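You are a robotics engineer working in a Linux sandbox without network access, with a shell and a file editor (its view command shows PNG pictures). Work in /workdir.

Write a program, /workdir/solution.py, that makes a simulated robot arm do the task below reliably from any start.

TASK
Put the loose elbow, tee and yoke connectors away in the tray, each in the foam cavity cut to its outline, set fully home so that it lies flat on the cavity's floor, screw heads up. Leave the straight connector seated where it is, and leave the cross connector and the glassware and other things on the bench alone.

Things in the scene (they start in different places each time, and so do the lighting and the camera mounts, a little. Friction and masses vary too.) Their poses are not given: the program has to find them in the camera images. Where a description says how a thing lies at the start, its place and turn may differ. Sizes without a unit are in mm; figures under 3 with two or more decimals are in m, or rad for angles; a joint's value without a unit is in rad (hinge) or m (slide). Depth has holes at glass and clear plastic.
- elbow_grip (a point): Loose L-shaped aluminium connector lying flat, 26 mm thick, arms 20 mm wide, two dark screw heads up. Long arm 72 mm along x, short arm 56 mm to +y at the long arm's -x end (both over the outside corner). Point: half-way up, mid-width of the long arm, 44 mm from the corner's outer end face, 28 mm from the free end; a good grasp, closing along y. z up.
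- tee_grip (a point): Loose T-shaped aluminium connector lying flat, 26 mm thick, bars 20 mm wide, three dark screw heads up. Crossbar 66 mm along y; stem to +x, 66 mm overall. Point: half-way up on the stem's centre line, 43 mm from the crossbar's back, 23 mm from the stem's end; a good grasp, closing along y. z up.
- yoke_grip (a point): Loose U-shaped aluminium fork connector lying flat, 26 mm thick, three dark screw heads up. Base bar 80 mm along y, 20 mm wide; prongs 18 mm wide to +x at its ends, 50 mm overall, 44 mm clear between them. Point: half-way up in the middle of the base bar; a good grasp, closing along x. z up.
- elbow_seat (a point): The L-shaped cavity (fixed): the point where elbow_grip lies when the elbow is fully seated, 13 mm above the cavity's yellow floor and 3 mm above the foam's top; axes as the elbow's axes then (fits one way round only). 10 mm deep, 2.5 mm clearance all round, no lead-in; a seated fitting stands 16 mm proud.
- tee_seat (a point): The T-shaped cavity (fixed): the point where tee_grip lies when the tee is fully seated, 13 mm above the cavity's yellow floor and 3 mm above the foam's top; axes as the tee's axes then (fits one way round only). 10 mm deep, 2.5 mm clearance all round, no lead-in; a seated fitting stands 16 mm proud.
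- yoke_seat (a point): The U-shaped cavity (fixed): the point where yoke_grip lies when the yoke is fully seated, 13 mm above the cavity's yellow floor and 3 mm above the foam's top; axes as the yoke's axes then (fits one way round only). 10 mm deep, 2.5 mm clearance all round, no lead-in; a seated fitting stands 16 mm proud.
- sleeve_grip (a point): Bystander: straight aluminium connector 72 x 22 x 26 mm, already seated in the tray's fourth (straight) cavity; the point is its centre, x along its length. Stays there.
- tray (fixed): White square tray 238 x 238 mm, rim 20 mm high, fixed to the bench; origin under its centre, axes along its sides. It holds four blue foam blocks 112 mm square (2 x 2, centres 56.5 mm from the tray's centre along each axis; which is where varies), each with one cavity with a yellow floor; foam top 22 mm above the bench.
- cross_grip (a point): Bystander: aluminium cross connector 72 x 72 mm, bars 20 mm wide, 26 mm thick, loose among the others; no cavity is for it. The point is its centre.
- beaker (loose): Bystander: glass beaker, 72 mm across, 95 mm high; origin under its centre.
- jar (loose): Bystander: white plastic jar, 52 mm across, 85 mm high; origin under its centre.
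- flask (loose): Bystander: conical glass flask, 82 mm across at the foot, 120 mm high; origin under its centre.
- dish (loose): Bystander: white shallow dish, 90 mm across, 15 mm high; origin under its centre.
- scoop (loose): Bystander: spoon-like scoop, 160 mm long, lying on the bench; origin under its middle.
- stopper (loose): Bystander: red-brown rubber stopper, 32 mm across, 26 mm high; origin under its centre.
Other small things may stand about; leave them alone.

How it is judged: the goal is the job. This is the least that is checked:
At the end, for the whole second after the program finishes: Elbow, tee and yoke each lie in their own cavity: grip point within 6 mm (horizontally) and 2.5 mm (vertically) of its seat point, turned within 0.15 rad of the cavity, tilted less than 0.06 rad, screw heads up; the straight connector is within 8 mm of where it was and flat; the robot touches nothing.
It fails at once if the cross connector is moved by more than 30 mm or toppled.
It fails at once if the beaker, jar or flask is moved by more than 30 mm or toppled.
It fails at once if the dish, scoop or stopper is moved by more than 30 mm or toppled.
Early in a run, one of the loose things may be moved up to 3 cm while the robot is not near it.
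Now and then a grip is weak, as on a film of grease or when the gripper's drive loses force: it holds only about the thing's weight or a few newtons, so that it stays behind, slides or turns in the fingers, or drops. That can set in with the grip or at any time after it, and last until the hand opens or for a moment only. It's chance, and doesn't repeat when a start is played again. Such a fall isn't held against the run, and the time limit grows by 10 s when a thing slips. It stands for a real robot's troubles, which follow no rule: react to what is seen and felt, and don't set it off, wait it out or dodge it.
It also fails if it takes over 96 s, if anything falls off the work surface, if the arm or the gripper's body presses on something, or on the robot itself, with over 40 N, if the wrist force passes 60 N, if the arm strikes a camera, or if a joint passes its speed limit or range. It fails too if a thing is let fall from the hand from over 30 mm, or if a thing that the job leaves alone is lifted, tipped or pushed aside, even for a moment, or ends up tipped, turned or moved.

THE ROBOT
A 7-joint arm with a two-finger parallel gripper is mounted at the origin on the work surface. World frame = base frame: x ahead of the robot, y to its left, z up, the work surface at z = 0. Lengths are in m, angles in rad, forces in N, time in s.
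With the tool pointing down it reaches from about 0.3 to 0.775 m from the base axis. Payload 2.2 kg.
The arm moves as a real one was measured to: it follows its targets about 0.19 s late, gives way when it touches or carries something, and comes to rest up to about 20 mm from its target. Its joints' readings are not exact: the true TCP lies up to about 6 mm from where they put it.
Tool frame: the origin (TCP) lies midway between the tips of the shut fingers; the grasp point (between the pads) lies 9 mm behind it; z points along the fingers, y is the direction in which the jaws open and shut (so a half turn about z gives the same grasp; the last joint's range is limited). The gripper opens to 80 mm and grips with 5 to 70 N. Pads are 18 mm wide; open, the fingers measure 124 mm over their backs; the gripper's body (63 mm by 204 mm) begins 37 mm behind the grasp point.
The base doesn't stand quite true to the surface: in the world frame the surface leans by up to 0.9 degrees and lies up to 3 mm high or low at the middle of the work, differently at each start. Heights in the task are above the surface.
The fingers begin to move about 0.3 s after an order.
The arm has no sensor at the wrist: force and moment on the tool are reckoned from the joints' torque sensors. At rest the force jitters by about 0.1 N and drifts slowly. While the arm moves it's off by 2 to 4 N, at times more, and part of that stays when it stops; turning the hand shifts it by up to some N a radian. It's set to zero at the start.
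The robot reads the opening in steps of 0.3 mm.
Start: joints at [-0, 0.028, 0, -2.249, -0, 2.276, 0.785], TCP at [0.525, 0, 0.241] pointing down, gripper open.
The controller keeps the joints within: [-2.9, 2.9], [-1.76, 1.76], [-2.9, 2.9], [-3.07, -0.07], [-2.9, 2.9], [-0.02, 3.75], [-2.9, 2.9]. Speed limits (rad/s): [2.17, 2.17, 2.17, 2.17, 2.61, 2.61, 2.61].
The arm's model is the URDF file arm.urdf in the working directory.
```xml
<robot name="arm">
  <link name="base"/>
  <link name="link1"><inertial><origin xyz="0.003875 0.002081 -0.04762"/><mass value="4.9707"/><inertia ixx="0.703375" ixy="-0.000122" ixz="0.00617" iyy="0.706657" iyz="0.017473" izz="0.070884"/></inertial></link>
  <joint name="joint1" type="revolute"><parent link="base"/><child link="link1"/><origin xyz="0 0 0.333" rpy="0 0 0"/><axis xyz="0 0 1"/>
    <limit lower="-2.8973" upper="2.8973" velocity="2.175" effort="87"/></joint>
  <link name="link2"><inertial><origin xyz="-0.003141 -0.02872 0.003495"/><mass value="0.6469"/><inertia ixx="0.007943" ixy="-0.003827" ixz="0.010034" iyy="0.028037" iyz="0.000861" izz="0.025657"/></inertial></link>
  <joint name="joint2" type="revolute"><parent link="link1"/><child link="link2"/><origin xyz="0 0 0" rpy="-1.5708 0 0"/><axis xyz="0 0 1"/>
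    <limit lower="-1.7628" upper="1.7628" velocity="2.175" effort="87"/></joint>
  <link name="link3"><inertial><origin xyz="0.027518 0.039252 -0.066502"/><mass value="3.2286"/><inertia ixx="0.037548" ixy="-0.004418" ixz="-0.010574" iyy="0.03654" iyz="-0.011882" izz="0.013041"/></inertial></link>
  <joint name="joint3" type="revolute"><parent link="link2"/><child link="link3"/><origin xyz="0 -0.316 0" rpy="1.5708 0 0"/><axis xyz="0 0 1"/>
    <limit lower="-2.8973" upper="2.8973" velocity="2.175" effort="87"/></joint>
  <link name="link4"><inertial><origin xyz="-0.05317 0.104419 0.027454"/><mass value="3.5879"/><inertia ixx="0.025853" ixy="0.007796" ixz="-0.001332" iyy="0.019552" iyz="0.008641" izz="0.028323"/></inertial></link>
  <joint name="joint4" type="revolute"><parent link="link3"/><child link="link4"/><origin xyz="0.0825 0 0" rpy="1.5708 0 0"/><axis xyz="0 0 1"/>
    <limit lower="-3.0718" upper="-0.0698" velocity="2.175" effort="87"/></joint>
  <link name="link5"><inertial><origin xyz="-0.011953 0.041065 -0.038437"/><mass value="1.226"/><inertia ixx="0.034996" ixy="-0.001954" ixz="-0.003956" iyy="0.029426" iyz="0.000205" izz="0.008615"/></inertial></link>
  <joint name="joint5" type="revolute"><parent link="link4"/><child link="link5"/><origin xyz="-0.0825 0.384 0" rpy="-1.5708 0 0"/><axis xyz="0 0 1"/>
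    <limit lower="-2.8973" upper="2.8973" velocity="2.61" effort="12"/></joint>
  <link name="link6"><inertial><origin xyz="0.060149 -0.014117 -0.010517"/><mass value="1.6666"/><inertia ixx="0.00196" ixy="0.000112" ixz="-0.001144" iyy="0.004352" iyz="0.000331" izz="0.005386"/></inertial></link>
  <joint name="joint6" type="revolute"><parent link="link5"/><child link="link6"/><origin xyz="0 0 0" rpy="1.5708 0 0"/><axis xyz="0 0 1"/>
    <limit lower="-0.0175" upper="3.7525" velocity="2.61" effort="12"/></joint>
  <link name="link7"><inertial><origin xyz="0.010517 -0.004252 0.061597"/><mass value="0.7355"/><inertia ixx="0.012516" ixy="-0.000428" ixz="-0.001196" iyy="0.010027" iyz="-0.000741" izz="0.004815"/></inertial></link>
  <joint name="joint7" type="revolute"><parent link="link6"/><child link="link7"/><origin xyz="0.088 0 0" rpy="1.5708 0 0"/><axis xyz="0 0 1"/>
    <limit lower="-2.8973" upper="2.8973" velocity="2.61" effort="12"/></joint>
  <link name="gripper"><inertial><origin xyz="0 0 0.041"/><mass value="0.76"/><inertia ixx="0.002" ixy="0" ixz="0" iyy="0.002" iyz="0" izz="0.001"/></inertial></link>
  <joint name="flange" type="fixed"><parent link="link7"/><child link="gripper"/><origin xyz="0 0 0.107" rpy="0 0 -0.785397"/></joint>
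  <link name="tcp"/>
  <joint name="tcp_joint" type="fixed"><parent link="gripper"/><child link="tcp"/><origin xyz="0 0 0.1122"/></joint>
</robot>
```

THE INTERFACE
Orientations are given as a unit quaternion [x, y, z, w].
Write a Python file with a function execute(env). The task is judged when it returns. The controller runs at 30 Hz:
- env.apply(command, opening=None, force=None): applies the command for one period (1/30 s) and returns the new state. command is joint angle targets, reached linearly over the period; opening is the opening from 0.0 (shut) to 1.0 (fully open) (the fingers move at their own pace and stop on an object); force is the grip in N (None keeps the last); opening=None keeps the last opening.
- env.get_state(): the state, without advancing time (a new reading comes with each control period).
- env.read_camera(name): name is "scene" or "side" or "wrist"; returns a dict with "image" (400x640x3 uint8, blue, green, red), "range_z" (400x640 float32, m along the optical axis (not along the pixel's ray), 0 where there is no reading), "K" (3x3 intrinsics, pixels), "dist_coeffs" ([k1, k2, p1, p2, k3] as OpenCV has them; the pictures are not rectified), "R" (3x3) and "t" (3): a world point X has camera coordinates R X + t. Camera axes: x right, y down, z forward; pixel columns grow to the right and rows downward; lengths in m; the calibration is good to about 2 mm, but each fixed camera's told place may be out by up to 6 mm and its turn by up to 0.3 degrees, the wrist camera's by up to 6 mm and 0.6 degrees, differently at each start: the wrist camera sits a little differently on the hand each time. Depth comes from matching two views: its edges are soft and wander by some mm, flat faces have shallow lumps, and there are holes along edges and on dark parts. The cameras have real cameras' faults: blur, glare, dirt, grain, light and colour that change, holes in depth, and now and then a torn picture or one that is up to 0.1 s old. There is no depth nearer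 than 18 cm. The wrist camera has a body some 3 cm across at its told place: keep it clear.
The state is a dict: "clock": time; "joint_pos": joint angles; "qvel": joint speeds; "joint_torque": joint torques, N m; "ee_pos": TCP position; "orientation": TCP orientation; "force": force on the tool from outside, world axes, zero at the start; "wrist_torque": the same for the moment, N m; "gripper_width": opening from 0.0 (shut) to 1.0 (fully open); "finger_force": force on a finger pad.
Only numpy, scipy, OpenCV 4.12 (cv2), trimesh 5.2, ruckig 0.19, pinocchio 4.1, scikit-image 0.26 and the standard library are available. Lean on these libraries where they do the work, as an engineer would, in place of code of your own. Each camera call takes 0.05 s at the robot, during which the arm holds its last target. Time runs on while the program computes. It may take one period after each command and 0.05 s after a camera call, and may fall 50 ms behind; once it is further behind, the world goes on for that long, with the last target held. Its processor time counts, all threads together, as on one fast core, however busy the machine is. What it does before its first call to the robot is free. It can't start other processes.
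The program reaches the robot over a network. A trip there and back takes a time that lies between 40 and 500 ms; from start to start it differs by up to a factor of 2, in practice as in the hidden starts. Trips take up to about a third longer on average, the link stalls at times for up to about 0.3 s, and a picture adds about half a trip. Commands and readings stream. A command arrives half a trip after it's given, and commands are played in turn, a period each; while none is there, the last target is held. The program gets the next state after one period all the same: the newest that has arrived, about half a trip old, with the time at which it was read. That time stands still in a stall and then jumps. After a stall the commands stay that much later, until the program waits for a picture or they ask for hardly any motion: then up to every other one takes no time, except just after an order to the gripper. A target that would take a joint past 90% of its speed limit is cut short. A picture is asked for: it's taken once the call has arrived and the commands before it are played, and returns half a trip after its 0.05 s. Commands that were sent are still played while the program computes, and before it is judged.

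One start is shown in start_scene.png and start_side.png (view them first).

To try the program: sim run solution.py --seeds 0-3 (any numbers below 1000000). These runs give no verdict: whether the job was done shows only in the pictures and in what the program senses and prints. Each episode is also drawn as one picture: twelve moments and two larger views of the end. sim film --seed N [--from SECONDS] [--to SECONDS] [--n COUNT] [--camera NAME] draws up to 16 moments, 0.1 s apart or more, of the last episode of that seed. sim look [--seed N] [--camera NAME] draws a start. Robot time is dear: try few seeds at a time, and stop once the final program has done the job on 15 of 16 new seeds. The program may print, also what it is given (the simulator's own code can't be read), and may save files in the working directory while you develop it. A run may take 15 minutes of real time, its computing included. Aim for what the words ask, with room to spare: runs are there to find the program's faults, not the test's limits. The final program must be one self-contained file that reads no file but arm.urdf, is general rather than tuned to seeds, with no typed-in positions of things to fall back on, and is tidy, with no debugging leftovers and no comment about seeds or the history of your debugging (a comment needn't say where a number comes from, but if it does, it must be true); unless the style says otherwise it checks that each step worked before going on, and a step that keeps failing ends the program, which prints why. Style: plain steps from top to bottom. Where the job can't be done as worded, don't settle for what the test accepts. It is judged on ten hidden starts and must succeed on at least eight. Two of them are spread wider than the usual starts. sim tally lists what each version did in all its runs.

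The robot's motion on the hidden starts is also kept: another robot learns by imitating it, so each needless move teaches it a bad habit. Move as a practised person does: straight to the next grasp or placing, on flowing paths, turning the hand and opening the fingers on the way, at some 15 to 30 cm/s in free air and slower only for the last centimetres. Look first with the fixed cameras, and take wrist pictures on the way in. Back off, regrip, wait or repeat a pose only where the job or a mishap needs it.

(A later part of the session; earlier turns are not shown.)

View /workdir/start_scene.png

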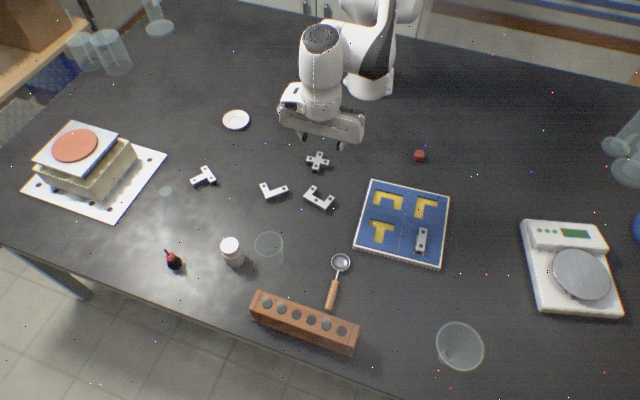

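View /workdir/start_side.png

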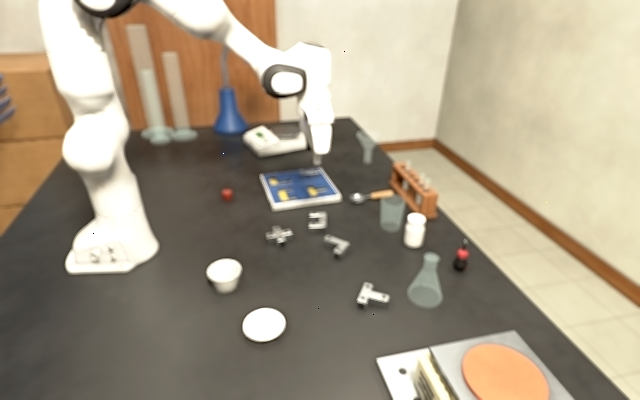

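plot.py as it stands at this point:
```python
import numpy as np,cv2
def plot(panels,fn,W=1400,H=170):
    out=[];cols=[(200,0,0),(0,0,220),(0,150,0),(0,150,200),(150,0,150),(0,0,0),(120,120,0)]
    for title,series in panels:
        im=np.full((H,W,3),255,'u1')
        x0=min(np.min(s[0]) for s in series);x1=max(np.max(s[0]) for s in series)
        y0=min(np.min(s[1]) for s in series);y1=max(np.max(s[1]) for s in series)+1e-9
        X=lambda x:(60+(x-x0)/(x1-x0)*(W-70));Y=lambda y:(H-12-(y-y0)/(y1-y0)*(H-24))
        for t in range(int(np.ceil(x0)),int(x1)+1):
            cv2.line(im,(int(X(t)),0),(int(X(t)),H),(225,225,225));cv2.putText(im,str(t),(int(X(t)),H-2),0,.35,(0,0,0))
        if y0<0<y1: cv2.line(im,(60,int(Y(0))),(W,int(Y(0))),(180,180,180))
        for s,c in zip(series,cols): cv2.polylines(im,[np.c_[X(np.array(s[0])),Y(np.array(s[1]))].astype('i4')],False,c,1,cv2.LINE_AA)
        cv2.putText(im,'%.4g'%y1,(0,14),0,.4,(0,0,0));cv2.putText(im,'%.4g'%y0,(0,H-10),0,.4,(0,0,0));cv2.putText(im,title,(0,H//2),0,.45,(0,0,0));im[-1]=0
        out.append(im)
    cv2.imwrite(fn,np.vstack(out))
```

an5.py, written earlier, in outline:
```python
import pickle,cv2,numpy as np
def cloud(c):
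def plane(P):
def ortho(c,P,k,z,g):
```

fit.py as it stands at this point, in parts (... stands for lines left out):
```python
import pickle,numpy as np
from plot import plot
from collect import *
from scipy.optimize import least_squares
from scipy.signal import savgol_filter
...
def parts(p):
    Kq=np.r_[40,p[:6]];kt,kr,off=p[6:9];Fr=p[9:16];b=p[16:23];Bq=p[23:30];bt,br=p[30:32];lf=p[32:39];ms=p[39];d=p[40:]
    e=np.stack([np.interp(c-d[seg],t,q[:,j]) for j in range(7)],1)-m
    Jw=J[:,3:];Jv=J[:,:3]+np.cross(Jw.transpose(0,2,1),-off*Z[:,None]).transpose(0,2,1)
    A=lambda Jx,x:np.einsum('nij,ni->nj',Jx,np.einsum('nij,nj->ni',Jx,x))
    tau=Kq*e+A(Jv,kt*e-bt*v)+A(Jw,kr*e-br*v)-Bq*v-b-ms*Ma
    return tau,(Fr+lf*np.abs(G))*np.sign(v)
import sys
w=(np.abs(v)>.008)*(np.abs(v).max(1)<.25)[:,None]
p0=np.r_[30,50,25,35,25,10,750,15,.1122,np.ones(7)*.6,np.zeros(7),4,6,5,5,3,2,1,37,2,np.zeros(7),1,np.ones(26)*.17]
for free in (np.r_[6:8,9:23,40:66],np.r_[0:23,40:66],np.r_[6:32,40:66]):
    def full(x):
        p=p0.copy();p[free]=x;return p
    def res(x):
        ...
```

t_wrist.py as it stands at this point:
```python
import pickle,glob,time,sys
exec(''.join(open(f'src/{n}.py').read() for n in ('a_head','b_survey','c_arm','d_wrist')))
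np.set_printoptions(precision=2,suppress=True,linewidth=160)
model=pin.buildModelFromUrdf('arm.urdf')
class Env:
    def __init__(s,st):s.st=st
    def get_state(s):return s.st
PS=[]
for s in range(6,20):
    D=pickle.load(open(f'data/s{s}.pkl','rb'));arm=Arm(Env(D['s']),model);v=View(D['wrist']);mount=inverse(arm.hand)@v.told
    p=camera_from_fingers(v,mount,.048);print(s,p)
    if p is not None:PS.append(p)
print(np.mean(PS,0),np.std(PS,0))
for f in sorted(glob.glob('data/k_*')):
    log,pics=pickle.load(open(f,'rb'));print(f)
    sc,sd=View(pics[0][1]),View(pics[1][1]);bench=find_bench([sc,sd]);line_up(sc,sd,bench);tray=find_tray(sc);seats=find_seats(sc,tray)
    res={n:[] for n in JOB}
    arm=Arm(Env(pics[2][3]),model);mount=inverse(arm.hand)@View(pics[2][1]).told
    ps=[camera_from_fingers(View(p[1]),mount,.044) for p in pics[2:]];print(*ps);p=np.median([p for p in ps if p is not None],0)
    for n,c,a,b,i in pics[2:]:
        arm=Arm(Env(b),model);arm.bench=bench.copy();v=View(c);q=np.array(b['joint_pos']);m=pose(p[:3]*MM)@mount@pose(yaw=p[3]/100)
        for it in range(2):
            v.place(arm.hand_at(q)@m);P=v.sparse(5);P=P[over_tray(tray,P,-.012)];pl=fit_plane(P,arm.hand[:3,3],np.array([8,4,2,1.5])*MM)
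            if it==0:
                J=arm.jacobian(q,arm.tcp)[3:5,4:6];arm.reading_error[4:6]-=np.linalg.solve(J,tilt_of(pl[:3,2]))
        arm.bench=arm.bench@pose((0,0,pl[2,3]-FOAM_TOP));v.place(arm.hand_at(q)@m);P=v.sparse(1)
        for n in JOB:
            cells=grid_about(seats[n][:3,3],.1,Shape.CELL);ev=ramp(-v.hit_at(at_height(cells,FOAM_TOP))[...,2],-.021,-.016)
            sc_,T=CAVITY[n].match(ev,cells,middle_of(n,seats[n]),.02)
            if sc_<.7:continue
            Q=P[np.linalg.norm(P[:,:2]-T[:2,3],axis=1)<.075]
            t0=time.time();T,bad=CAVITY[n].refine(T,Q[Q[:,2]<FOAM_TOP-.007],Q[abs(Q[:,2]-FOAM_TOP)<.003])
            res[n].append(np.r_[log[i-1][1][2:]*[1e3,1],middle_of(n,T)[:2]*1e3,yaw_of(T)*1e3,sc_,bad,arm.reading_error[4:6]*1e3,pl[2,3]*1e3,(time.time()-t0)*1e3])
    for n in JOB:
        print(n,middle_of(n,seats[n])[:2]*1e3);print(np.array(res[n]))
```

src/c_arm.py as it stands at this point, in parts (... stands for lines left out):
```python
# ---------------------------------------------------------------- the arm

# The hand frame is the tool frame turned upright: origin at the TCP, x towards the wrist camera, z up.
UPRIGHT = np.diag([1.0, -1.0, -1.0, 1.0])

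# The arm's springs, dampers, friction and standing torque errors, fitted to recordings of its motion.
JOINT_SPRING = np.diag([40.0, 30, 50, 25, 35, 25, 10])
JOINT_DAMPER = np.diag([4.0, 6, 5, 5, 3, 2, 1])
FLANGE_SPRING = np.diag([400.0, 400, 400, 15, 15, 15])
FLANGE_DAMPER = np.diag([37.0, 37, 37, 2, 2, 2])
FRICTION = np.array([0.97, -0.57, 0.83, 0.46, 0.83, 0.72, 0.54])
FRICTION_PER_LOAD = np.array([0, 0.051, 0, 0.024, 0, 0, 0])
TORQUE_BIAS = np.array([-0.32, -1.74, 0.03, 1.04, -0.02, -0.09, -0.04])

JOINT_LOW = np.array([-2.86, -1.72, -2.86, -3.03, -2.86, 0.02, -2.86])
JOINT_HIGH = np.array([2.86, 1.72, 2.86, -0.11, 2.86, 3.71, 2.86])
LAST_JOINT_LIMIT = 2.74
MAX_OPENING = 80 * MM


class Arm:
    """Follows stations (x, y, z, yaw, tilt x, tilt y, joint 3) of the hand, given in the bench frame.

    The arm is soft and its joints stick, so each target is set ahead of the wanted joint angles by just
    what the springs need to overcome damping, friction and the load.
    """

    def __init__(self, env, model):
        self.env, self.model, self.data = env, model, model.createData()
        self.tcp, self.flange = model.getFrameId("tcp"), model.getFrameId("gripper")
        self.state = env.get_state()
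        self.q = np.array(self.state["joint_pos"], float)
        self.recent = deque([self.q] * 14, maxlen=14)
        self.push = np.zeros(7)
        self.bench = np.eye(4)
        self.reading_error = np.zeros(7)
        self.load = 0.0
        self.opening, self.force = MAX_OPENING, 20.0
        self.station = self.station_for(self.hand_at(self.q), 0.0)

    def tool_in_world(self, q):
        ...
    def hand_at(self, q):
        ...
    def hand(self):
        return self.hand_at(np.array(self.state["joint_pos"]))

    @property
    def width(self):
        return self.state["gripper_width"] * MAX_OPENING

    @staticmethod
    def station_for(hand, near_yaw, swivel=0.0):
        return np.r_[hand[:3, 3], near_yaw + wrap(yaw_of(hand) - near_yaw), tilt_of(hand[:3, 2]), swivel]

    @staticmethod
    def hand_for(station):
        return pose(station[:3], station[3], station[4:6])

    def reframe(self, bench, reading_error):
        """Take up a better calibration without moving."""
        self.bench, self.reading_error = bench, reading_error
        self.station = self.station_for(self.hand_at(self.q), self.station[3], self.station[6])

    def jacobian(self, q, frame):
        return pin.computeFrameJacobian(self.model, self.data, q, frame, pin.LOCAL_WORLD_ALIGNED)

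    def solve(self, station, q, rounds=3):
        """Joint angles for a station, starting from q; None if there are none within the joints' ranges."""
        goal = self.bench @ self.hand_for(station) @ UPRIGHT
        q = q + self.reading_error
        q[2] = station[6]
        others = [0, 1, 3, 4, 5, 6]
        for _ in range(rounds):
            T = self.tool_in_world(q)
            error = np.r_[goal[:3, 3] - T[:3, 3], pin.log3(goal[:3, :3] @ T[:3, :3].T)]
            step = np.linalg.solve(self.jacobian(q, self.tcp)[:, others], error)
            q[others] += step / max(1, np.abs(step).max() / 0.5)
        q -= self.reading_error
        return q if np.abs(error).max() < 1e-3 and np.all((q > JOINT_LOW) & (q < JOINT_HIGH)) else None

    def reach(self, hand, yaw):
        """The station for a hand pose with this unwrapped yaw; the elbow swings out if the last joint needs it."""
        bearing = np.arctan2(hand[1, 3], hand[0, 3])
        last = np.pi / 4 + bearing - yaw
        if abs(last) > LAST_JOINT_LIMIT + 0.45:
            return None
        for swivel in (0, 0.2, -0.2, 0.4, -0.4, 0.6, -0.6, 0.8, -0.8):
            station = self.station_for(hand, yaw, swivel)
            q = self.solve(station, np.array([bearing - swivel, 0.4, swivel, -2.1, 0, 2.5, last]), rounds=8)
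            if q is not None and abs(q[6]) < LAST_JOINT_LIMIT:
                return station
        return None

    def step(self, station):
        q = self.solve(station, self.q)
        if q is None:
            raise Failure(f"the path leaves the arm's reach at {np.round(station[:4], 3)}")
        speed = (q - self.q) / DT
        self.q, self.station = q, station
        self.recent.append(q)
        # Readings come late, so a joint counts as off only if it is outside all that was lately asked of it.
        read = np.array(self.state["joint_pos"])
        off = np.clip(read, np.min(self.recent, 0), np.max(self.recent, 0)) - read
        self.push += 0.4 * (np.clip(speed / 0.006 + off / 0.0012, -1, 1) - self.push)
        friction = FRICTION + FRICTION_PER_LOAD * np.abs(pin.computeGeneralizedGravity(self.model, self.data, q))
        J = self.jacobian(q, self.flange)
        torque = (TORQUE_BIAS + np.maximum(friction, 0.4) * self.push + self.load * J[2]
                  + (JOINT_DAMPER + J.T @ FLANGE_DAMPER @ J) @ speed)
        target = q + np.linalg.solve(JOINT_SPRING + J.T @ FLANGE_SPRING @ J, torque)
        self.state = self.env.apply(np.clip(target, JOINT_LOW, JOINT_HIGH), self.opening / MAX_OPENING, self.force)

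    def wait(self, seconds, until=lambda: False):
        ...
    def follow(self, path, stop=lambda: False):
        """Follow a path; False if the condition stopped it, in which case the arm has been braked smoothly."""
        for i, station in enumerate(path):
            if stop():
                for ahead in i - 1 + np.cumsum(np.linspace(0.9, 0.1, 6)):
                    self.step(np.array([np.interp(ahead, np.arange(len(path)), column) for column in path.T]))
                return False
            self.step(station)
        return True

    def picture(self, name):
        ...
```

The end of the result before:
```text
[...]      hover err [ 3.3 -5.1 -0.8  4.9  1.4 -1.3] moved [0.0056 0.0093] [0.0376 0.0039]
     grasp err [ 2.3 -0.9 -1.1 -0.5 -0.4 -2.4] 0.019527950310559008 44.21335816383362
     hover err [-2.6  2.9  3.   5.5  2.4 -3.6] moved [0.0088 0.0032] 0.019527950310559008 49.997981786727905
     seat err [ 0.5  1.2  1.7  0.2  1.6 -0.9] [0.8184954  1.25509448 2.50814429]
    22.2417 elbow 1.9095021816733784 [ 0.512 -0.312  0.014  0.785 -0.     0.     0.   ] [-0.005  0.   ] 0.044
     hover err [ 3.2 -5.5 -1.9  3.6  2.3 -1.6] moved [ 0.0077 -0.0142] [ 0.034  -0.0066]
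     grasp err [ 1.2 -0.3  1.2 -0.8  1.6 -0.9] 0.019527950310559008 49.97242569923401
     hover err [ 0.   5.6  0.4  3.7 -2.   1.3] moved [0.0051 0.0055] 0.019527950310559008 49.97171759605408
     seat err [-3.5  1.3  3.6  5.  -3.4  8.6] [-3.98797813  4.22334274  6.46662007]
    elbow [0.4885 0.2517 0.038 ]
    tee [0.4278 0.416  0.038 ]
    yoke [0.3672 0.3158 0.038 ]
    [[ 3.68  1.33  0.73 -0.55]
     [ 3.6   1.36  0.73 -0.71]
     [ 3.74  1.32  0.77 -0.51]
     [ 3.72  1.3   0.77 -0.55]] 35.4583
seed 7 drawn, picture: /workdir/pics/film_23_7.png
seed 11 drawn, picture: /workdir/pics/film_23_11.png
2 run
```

```bash
cd /workdir; cat > trace.py <<'E'
import pickle,sys,numpy as np
from plot import plot
L=pickle.load(open(f'data/r{sys.argv[1]}.pkl','rb'));S=L['steps'];a,b=(float(x) for x in sys.argv[2:4]) if len(sys.argv)>2 else (0,999)
c=np.array([s[2]['clock'] for s in S]);k=(c>=a)&(c<=b);c=c[k];S=[s for s,x in zip(S,k) if x]
st=np.array([s[0] for s in S]);h=np.array([s[3][:3,3] for s in S]);q=np.array([s[1] for s in S]);m=np.array([s[2]['joint_pos'] for s in S])
lag=int(sys.argv[4]) if len(sys.argv)>4 else 6
i=np.maximum(np.arange(len(c))-lag,0)
P=[(n,[(c,st[:,j]),(c,h[:,j])]) for j,n in enumerate('xyz')]
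P.append(('err',[(c,np.clip(h[:,j]-st[i,j],-.008,.008)) for j in range(3)]))
P.append(('qerr1234',[(c,np.clip(m[:,j]-q[i,j],-.02,.02)) for j in range(4)]))
P.append(('qerr567',[(c,np.clip(m[:,j]-q[i,j],-.02,.02)) for j in range(4,7)]))
P.append(('F',[(c,np.clip([s[2]['force'][j] for s in S],-15,15)) for j in range(3)]))
P.append(('w,f',[(c,[s[2]['gripper_width']*80 for s in S]),(c,[s[2]['finger_force'] for s in S]),(c,[s[4]*1e3 for s in S])]))
plot(P,'p.png',W=1800,H=190)
E
python trace.py 11 0 23 7
cat > pics.py <<'E'
import pickle,sys,numpy as np,cv2
from an5 import *
L=pickle.load(open(f'data/r{sys.argv[1]}.pkl','rb'));I=[]
for n,c,s,i in L['pics'][3:]:
    im=c['image'].copy();z=(c['range_z']==0).astype('u1');cv2.drawContours(im,[k for k in cv2.findContours(z,cv2.RETR_LIST,1)[0] if len(k)>100],-1,(0,0,255),1);cv2.putText(im,'%.1f'%s['clock'],(5,20),0,.7,(0,255,0));I.append(im)
I+=[I[0]*0]*(-len(I)%3)
cv2.imwrite('m.png',np.vstack([np.hstack(I[k:k+3]) for k in range(0,len(I),3)]))
E
python pics.py 11
```

View /workdir/m.png

View /workdir/p.png

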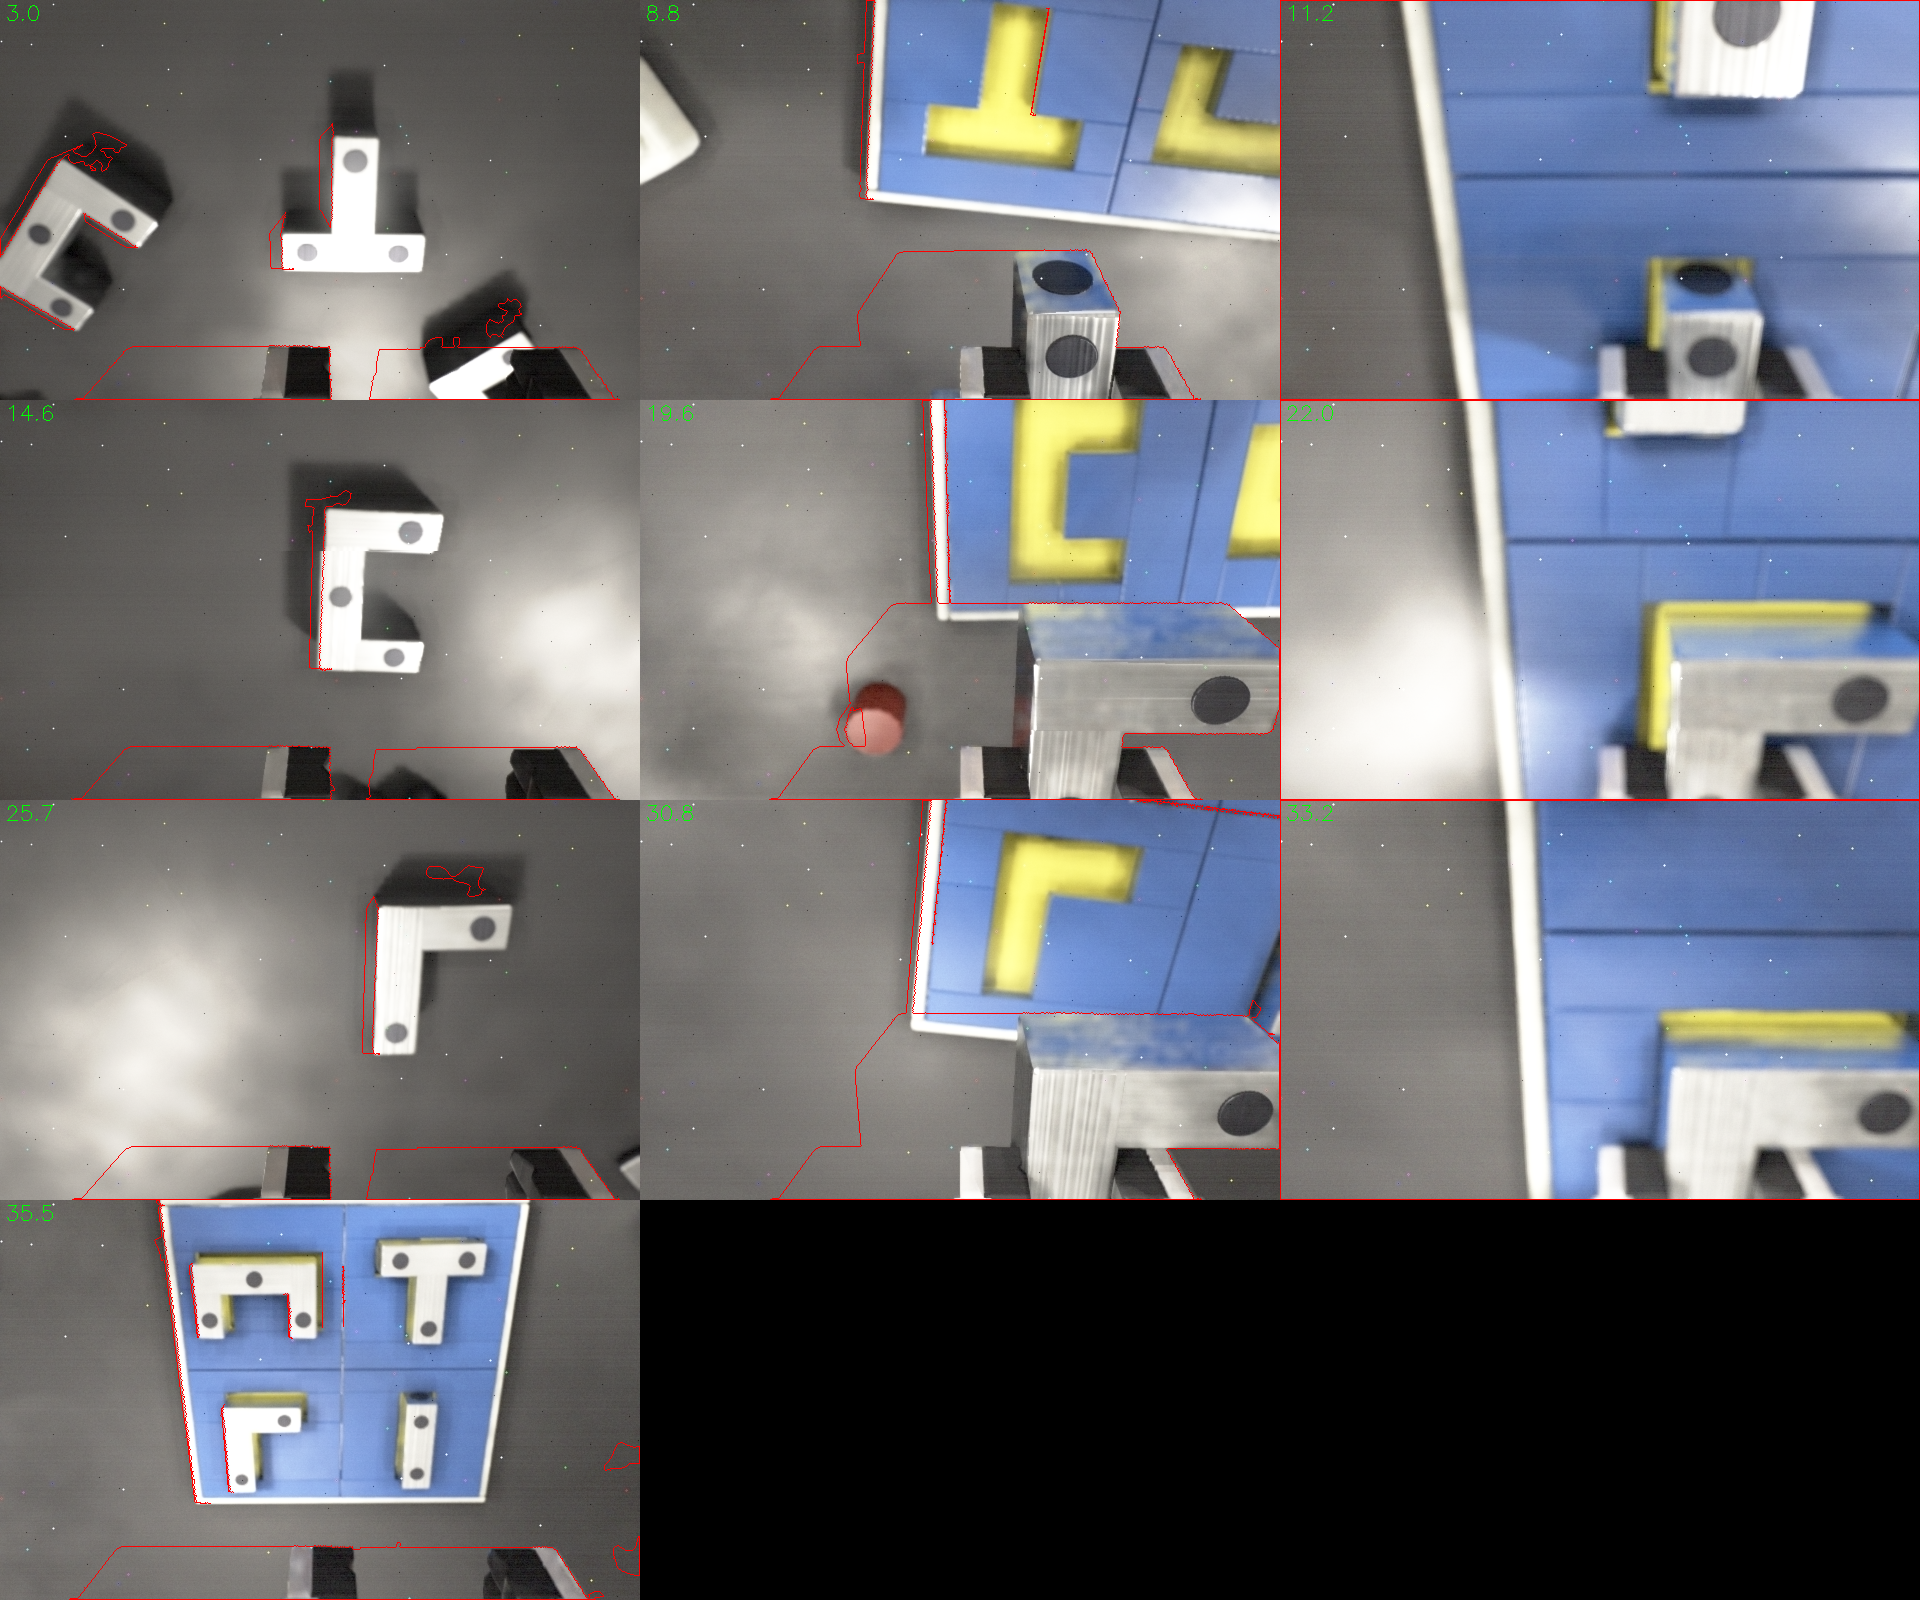

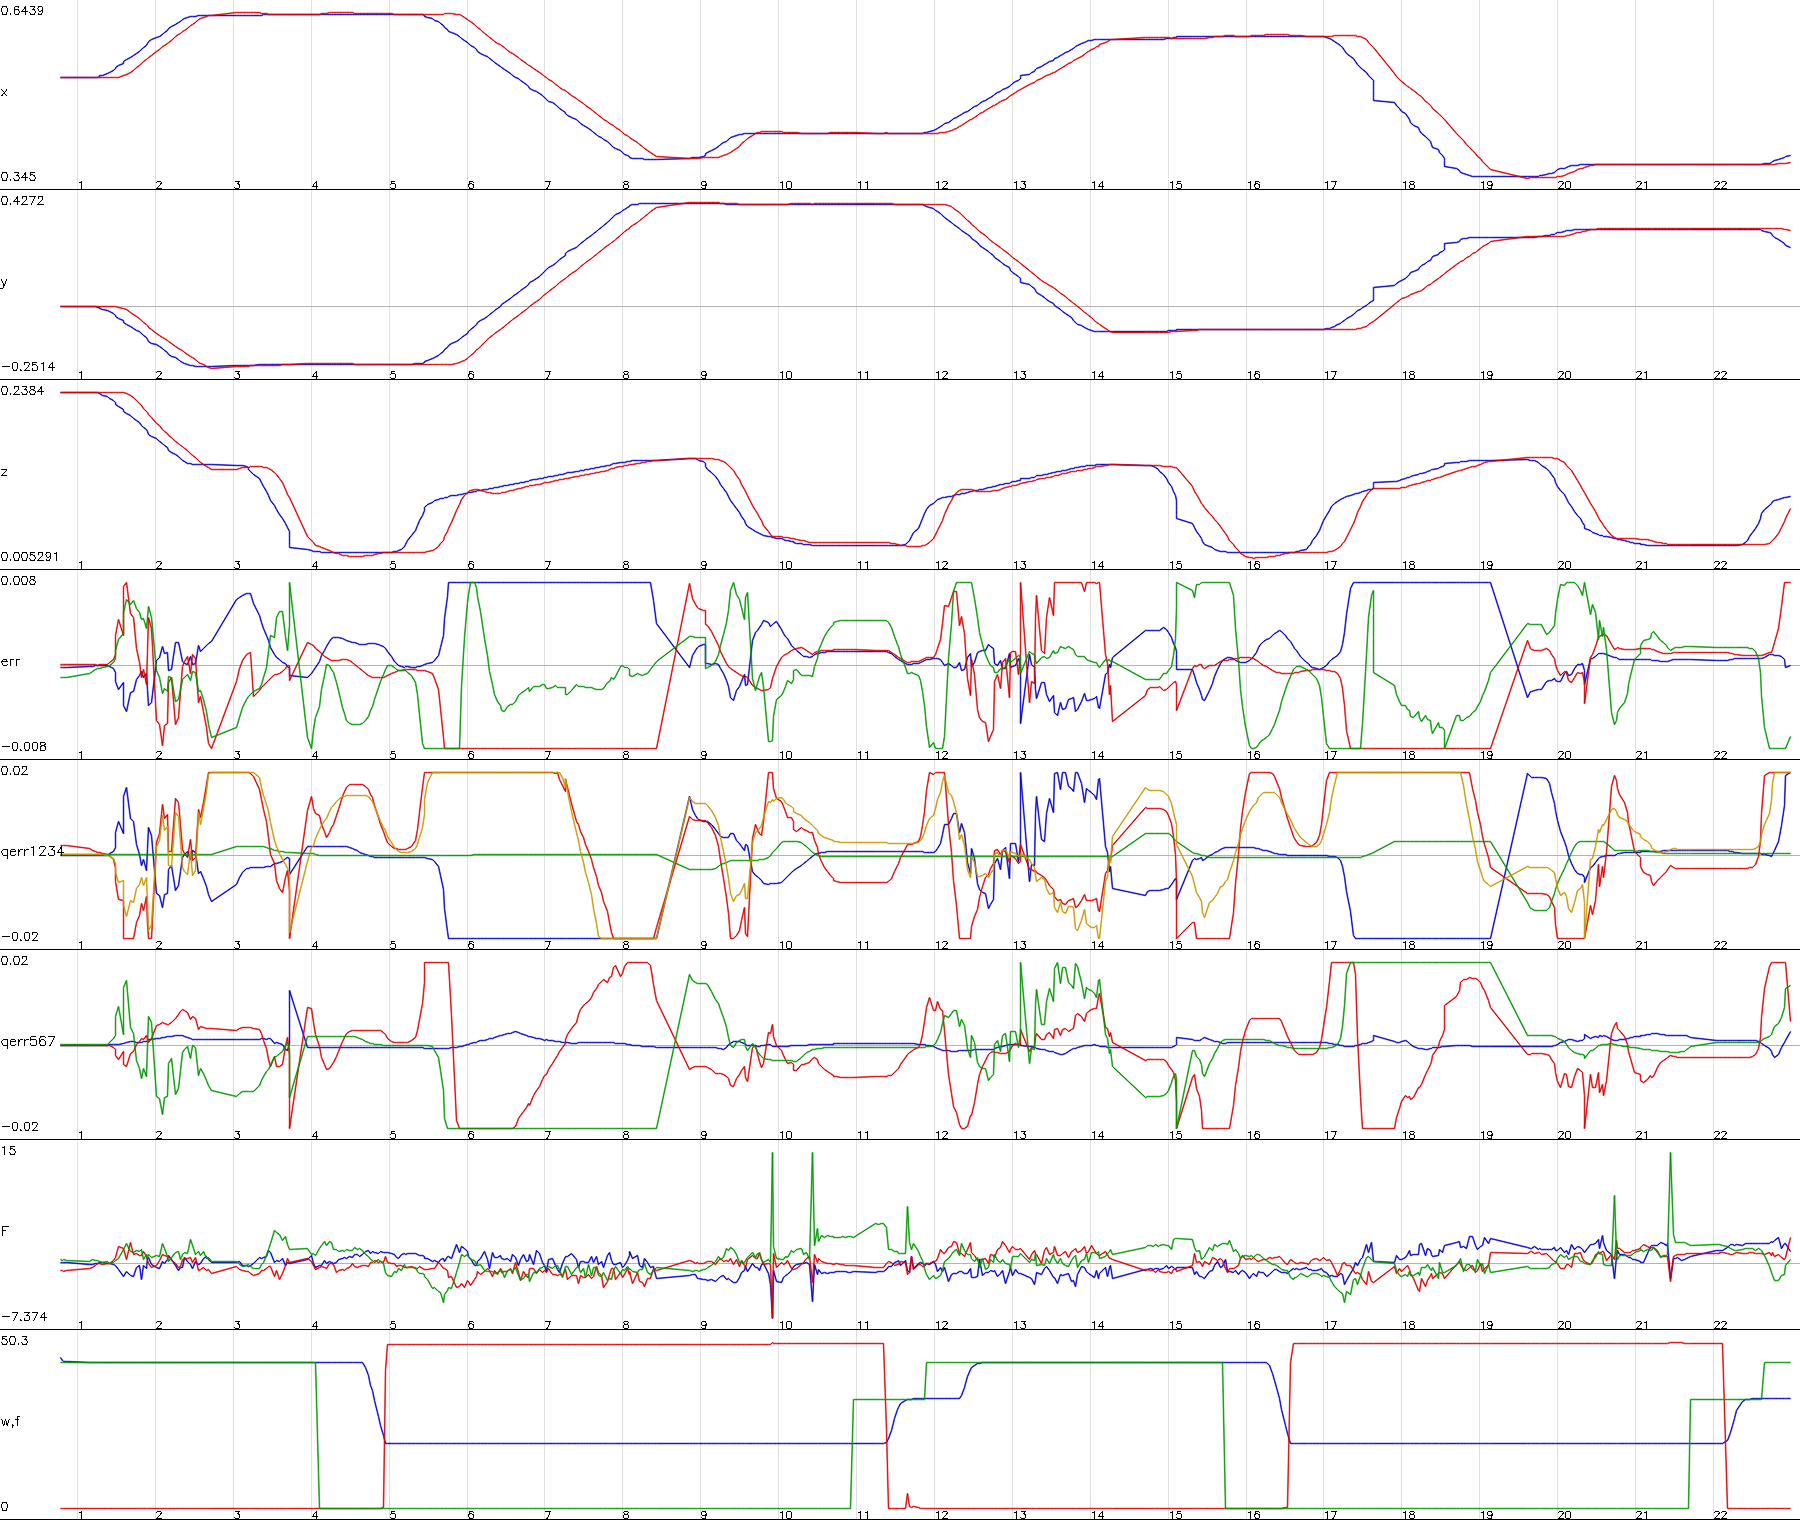

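```bash
cd /workdir; export OMP_NUM_THREADS=1 OPENBLAS_NUM_THREADS=1; python - <<'E'
s=open('fit.py').read();s=s[:s.index('import sys')]
s=s.replace("-ms*Ma","-ms*Ma-ARM*a")
exec(s)
p0=np.r_[30,50,25,35,25,10,400,15,.1122,0.97,-0.57,0.83,0.46,0.83,0.72,0.54,-0.32,-1.74,0.03,1.04,-0.02,-0.09,-0.04,4,6,5,5,3,2,1,37,2,0,.051,0,.024,0,0,0,1,np.ones(26)*.22]
w=(np.abs(v)>.02)
for free in (np.r_[40:66],np.r_[39:66],np.r_[23:32,40:66]):
    def res(x):
        global ARM
        ARM=x[:7];p=p0.copy();p[free]=x[7:];tau,f=parts(p);return ((tau-f)*w).ravel()
    r=least_squares(res,np.r_[np.zeros(7),p0[free]],loss='cauchy',f_scale=.08,x_scale='jac',max_nfev=60);print(r.cost,r.x[:7],r.x[7:-26])
print(np.diag(pin.crba(M,D,m[500])))
E
python - <<'E'
exec(''.join(open(f'src/{n}.py').read() for n in ('a_head','b_survey','c_arm')))
np.set_printoptions(precision=2,suppress=True,linewidth=160)
class Env:
    def get_state(s):return dict(joint_pos=[0,.028,0,-2.249,0,2.276,.785])
arm=Arm(Env(),pin.buildModelFromUrdf('arm.urdf'))
for r in (.35,.45,.55,.65,.74):
  for z in (.015,.14):
    print(r,z,[arm.solve(np.r_[r,0,z,.785,0,0,sw],np.array([-sw,.4,sw,-2.1,0,2.5,0]),10) for sw in (.4,.8)])
E
```

```text
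22.759729460208124 [-0.4093 -0.0145 -0.0942 -0.0908 -0.0791  0.0017  0.0147] []
22.22471142590513 [-0.0002  0.198   0.2728 -0.0332 -0.0842 -0.0186  0.0142] [0.7182]
20.532962453706475 [-0.2581  0.0496  0.0046  0.0149 -0.0589  0.0309  0.0352] [ 5.5214  6.591   5.91    5.6557  3.2175  2.4734  1.1929 38.6434  2.051 ]
[1.1563 1.6112 1.0731 1.0419 0.0274 0.0579 0.0059]
0.35 0.015 [array([-0.63,  0.33,  0.4 , -2.75, -0.98,  2.99,  0.73]), array([-1.09,  0.48,  0.8 , -2.7 , -1.3 ,  2.79,  0.94])]
0.35 0.14 [array([-0.35, -0.24,  0.4 , -2.88,  0.2 ,  2.64, -0.14]), array([-0.7 , -0.3 ,  0.8 , -2.86,  0.44,  2.61, -0.3 ])]
0.45 0.015 [array([-0.52,  0.45,  0.4 , -2.49, -0.65,  2.85,  0.47]), array([-0.97,  0.63,  0.8 , -2.43, -1.1 ,  2.65,  0.77])]
0.45 0.14 [array([-0.4 ,  0.04,  0.4 , -2.57, -0.03,  2.6 ,  0.02]), array([-0.81,  0.05,  0.8 , -2.57, -0.07,  2.6 ,  0.05])]
0.55 0.015 [array([-0.45,  0.62,  0.4 , -2.16, -0.53,  2.68,  0.37]), array([-0.85,  0.81,  0.8 , -2.11, -1.  ,  2.48,  0.65])]
0.55 0.14 [array([-0.4 ,  0.3 ,  0.4 , -2.22, -0.19,  2.48,  0.13]), array([-0.8 ,  0.39,  0.8 , -2.2 , -0.44,  2.44,  0.3 ])]
0.65 0.015 [array([-0.38,  0.82,  0.4 , -1.76, -0.48,  2.48,  0.3 ]), array([-0.71,  1.01,  0.8 , -1.72, -0.95,  2.29,  0.53])]
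0.65 0.14 [array([-0.36,  0.56,  0.4 , -1.81, -0.28,  2.31,  0.18]), array([-0.7 ,  0.7 ,  0.8 , -1.79, -0.62,  2.22,  0.37])]
0.74 0.015 [array([-0.29,  1.07,  0.4 , -1.28, -0.46,  2.25,  0.22]), array([-0.52,  1.22,  0.8 , -1.24, -0.9 ,  2.11,  0.39])]
0.74 0.14 [array([-0.29,  0.84,  0.4 , -1.33, -0.34,  2.1 ,  0.17]), array([-0.53,  0.98,  0.8 , -1.3 , -0.71,  2.  ,  0.33])]
```

```bash
cd /workdir; export OMP_NUM_THREADS=1 OPENBLAS_NUM_THREADS=1; python - <<'E'
s=open('src/c_arm.py').read()
s=s.replace("""        q -= self.reading_error
        return q if""","""        q -= self.reading_error
        q[6] = np.clip(q[6], -LAST_JOINT_STOP, LAST_JOINT_STOP)
        return q if""")
s=s.replace("LAST_JOINT_LIMIT = 2.74\n","LAST_JOINT_LIMIT, LAST_JOINT_STOP = 2.72, 2.82      # for grasps and seats; in between, the turn gives way\n")
a=s.index("    def reach(");b=s.index("    def step(")
s=s[:a]+'''    @staticmethod
    def last_joint(hand, yaw):
        return np.pi / 4 + np.arctan2(hand[1, 3], hand[0, 3]) - yaw

    def reach(self, hand, yaw, limit=LAST_JOINT_LIMIT):
        """The station for a hand pose with this unwrapped yaw; the elbow swings out if the last joint needs it."""
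        bearing, last = np.arctan2(hand[1, 3], hand[0, 3]), self.last_joint(hand, yaw)
        if abs(last) > limit + 0.45:
            return None
        for swivel in -np.sign(last) * np.arange(0, 0.85, 0.1):
            station = self.station_for(hand, yaw, swivel)
            q = self.solve(station, np.array([bearing - swivel, 0.4, swivel, -2.1, 0, 2.5, last]), rounds=8)
            if q is not None and abs(q[6]) < limit:
                return station
        return None

'''+s[b:]
s=s.replace("""        self.q, self.station = q, station
""","""        acceleration = (speed - self.speed) / DT
        self.q, self.speed, self.station = q, speed, station
""").replace("""        friction = FRICTION + FRICTION_PER_LOAD * np.abs(pin.computeGeneralizedGravity(self.model, self.data, q))
""","""        gravity = pin.computeGeneralizedGravity(self.model, self.data, q).copy()
        inertia = pin.rnea(self.model, self.data, q, speed, acceleration) - gravity
        friction = np.maximum(FRICTION + FRICTION_PER_LOAD * np.abs(gravity), 0.4)
""").replace("TORQUE_BIAS + np.maximum(friction, 0.4) * self.push +","TORQUE_BIAS + inertia + friction * self.push +").replace("self.push = np.zeros(7)","self.speed, self.push = np.zeros(7), np.zeros(7)").replace("overcome damping,","overcome inertia, damping,").replace("[4.0, 6, 5, 5, 3, 2, 1]","[5.0, 6.3, 5.5, 5.4, 3.1, 2.2, 1.1]")
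s=s.replace("""                for ahead in i - 1 + np.cumsum(np.linspace(0.9, 0.1, 6)):""","""                for ahead in i - 1 + np.cumsum(np.linspace(0.95, 0.05, 10)):""")
open('src/c_arm.py','w').write(s)
E
cat > t_screw.py <<'E'
import pickle
exec(''.join(open(f'src/{n}.py').read() for n in ('a_head','b_survey','c_arm','d_wrist')))
L=pickle.load(open('data/r11.pkl','rb'));o=[]
for N in L['notes']:
    if N['kind']!='held':continue
    v=View(L['pics'][N['pic']][1]);v.place(N['camera']);im=v.image.copy();T=N['hand']@inverse(N['grip'])
    for z in (0,-.026):cv2.polylines(im,[v.project(transform(T,at_height(OUTLINE[N['name']],z))).round().astype('i4')],True,(0,255,0))
    cv2.polylines(im,[v.project(transform(N['seat'],at_height(CAVITY[N['name']].outline,-.016))).round().astype('i4')],True,(0,0,255))
    o.append(im)
    S=L['steps'];i=N['pic']-1
    # rectified part picture
    v=View(L['pics'][i][1]);cam=inverse(N['hand'])@N['camera'];k=L['pics'][i][3];v.place(S[k][3]@cam)
    g=[s for s in S[k:N['step']] if s[4]==0][10][0];T=pose(g[:3],g[3],g[4:6])@inverse(N['grip'])
    G=grid(-.05,.05,-.08,.08,.00025);r=v.colour_at(transform(T,at_height(G,0.))).astype('u1')
    cv2.polylines(r,[((OUTLINE[N['name']]-G[0,0])/.00025)[:,::-1].round().astype('i4')],True,(0,255,0));o.append(r)
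    gr=r.mean(-1);ins=PART[N['name']].distance(G)<-.003;m=(gr<np.median(gr[ins])*.85)&ins
    n,lab,st,c=cv2.connectedComponentsWithStats(m.astype('u1'));print(N['name'],[((c[j][::-1]*.25+G[0,0]*1e3).round(1),round(2*np.sqrt(st[j,4]/np.pi)*.25,1)) for j in range(1,n) if st[j,4]>300])
cv2.imwrite('m.png',np.vstack([np.hstack(o[k:k+2]) for k in (0,2,4)]))
E
python t_screw.py
```

View /workdir/m.png

```text
tee [(array([-32.8,  22.3]), np.float64(9.0)), (array([-32.6, -20.2]), np.float64(8.8)), (array([12.8,  1.4]), np.float64(11.0))]
yoke [(array([-3.1, -1.3]), np.float64(10.0)), (array([6.4, 8.7]), np.float64(5.8)), (array([ 23.7, -32.1]), np.float64(10.2)), (array([24.6, 30.4]), np.float64(10.4))]
elbow [(array([-34.1,  35.2]), np.float64(16.1)), (array([14.3,  0.1]), np.float64(11.0))]
```

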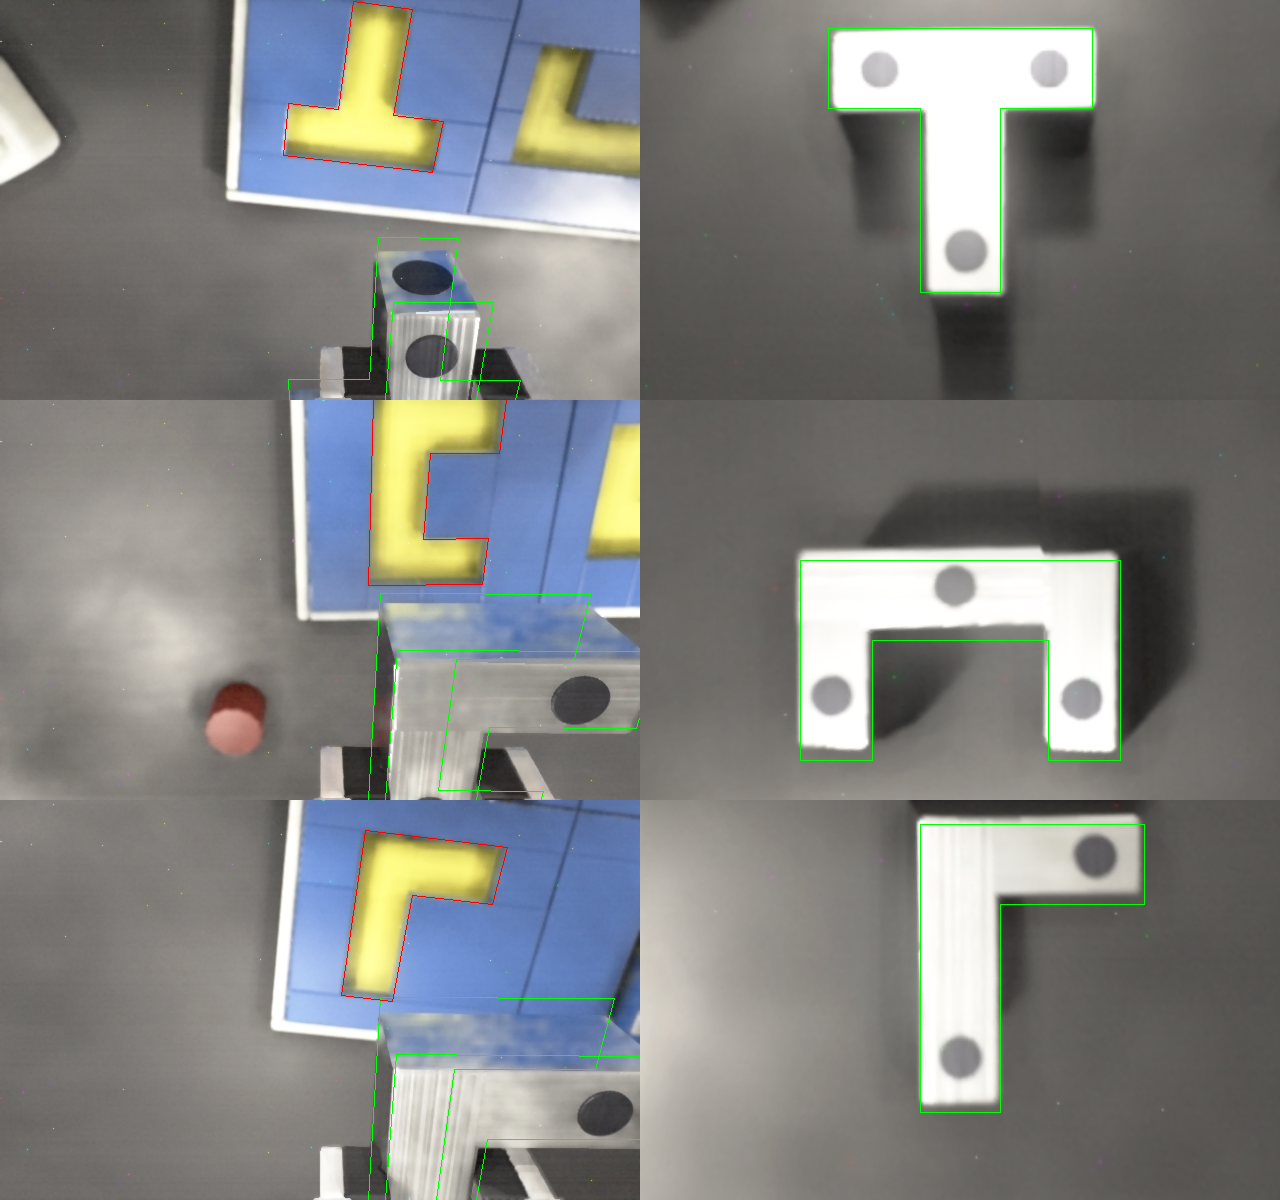

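```bash
cd /workdir; export OMP_NUM_THREADS=1 OPENBLAS_NUM_THREADS=1; cat > t_held.py <<'E'
import pickle,sys
exec(''.join(open(f'src/{n}.py').read() for n in ('a_head','b_survey','c_arm','d_wrist')))
L=pickle.load(open('data/r11.pkl','rb'));o=[]
for N in L['notes']:
    if N['kind']!='held':continue
    v=View(L['pics'][N['pic']][1]);v.place(inverse(N['hand'])@N['camera']);im=cv2.resize(v.image,None,fx=3,fy=3,interpolation=cv2.INTER_CUBIC);T=inverse(N['grip']);print(v.camera[:3,3])
    ol=OUTLINE[N['name']]
    for z in (0,-.026):cv2.polylines(im,[(v.project(transform(T,at_height(ol,z)))*3+1).round().astype('i4')],True,(0,255,0))
    z=cv2.resize((v.depth==0).astype('u1'),None,fx=3,fy=3,interpolation=0);cv2.drawContours(im,[k for k in cv2.findContours(z,cv2.RETR_LIST,1)[0] if len(k)>300],-1,(0,0,255),1)
    o.append(im[570:,840:])
cv2.imwrite('m.png',np.vstack(o))
E
python t_held.py
```

View /workdir/m.png

```text
[0.08832139 0.02528092 0.0933871 ]
[0.08836249 0.02526813 0.09338814]
[0.08838491 0.02526111 0.09340831]
```

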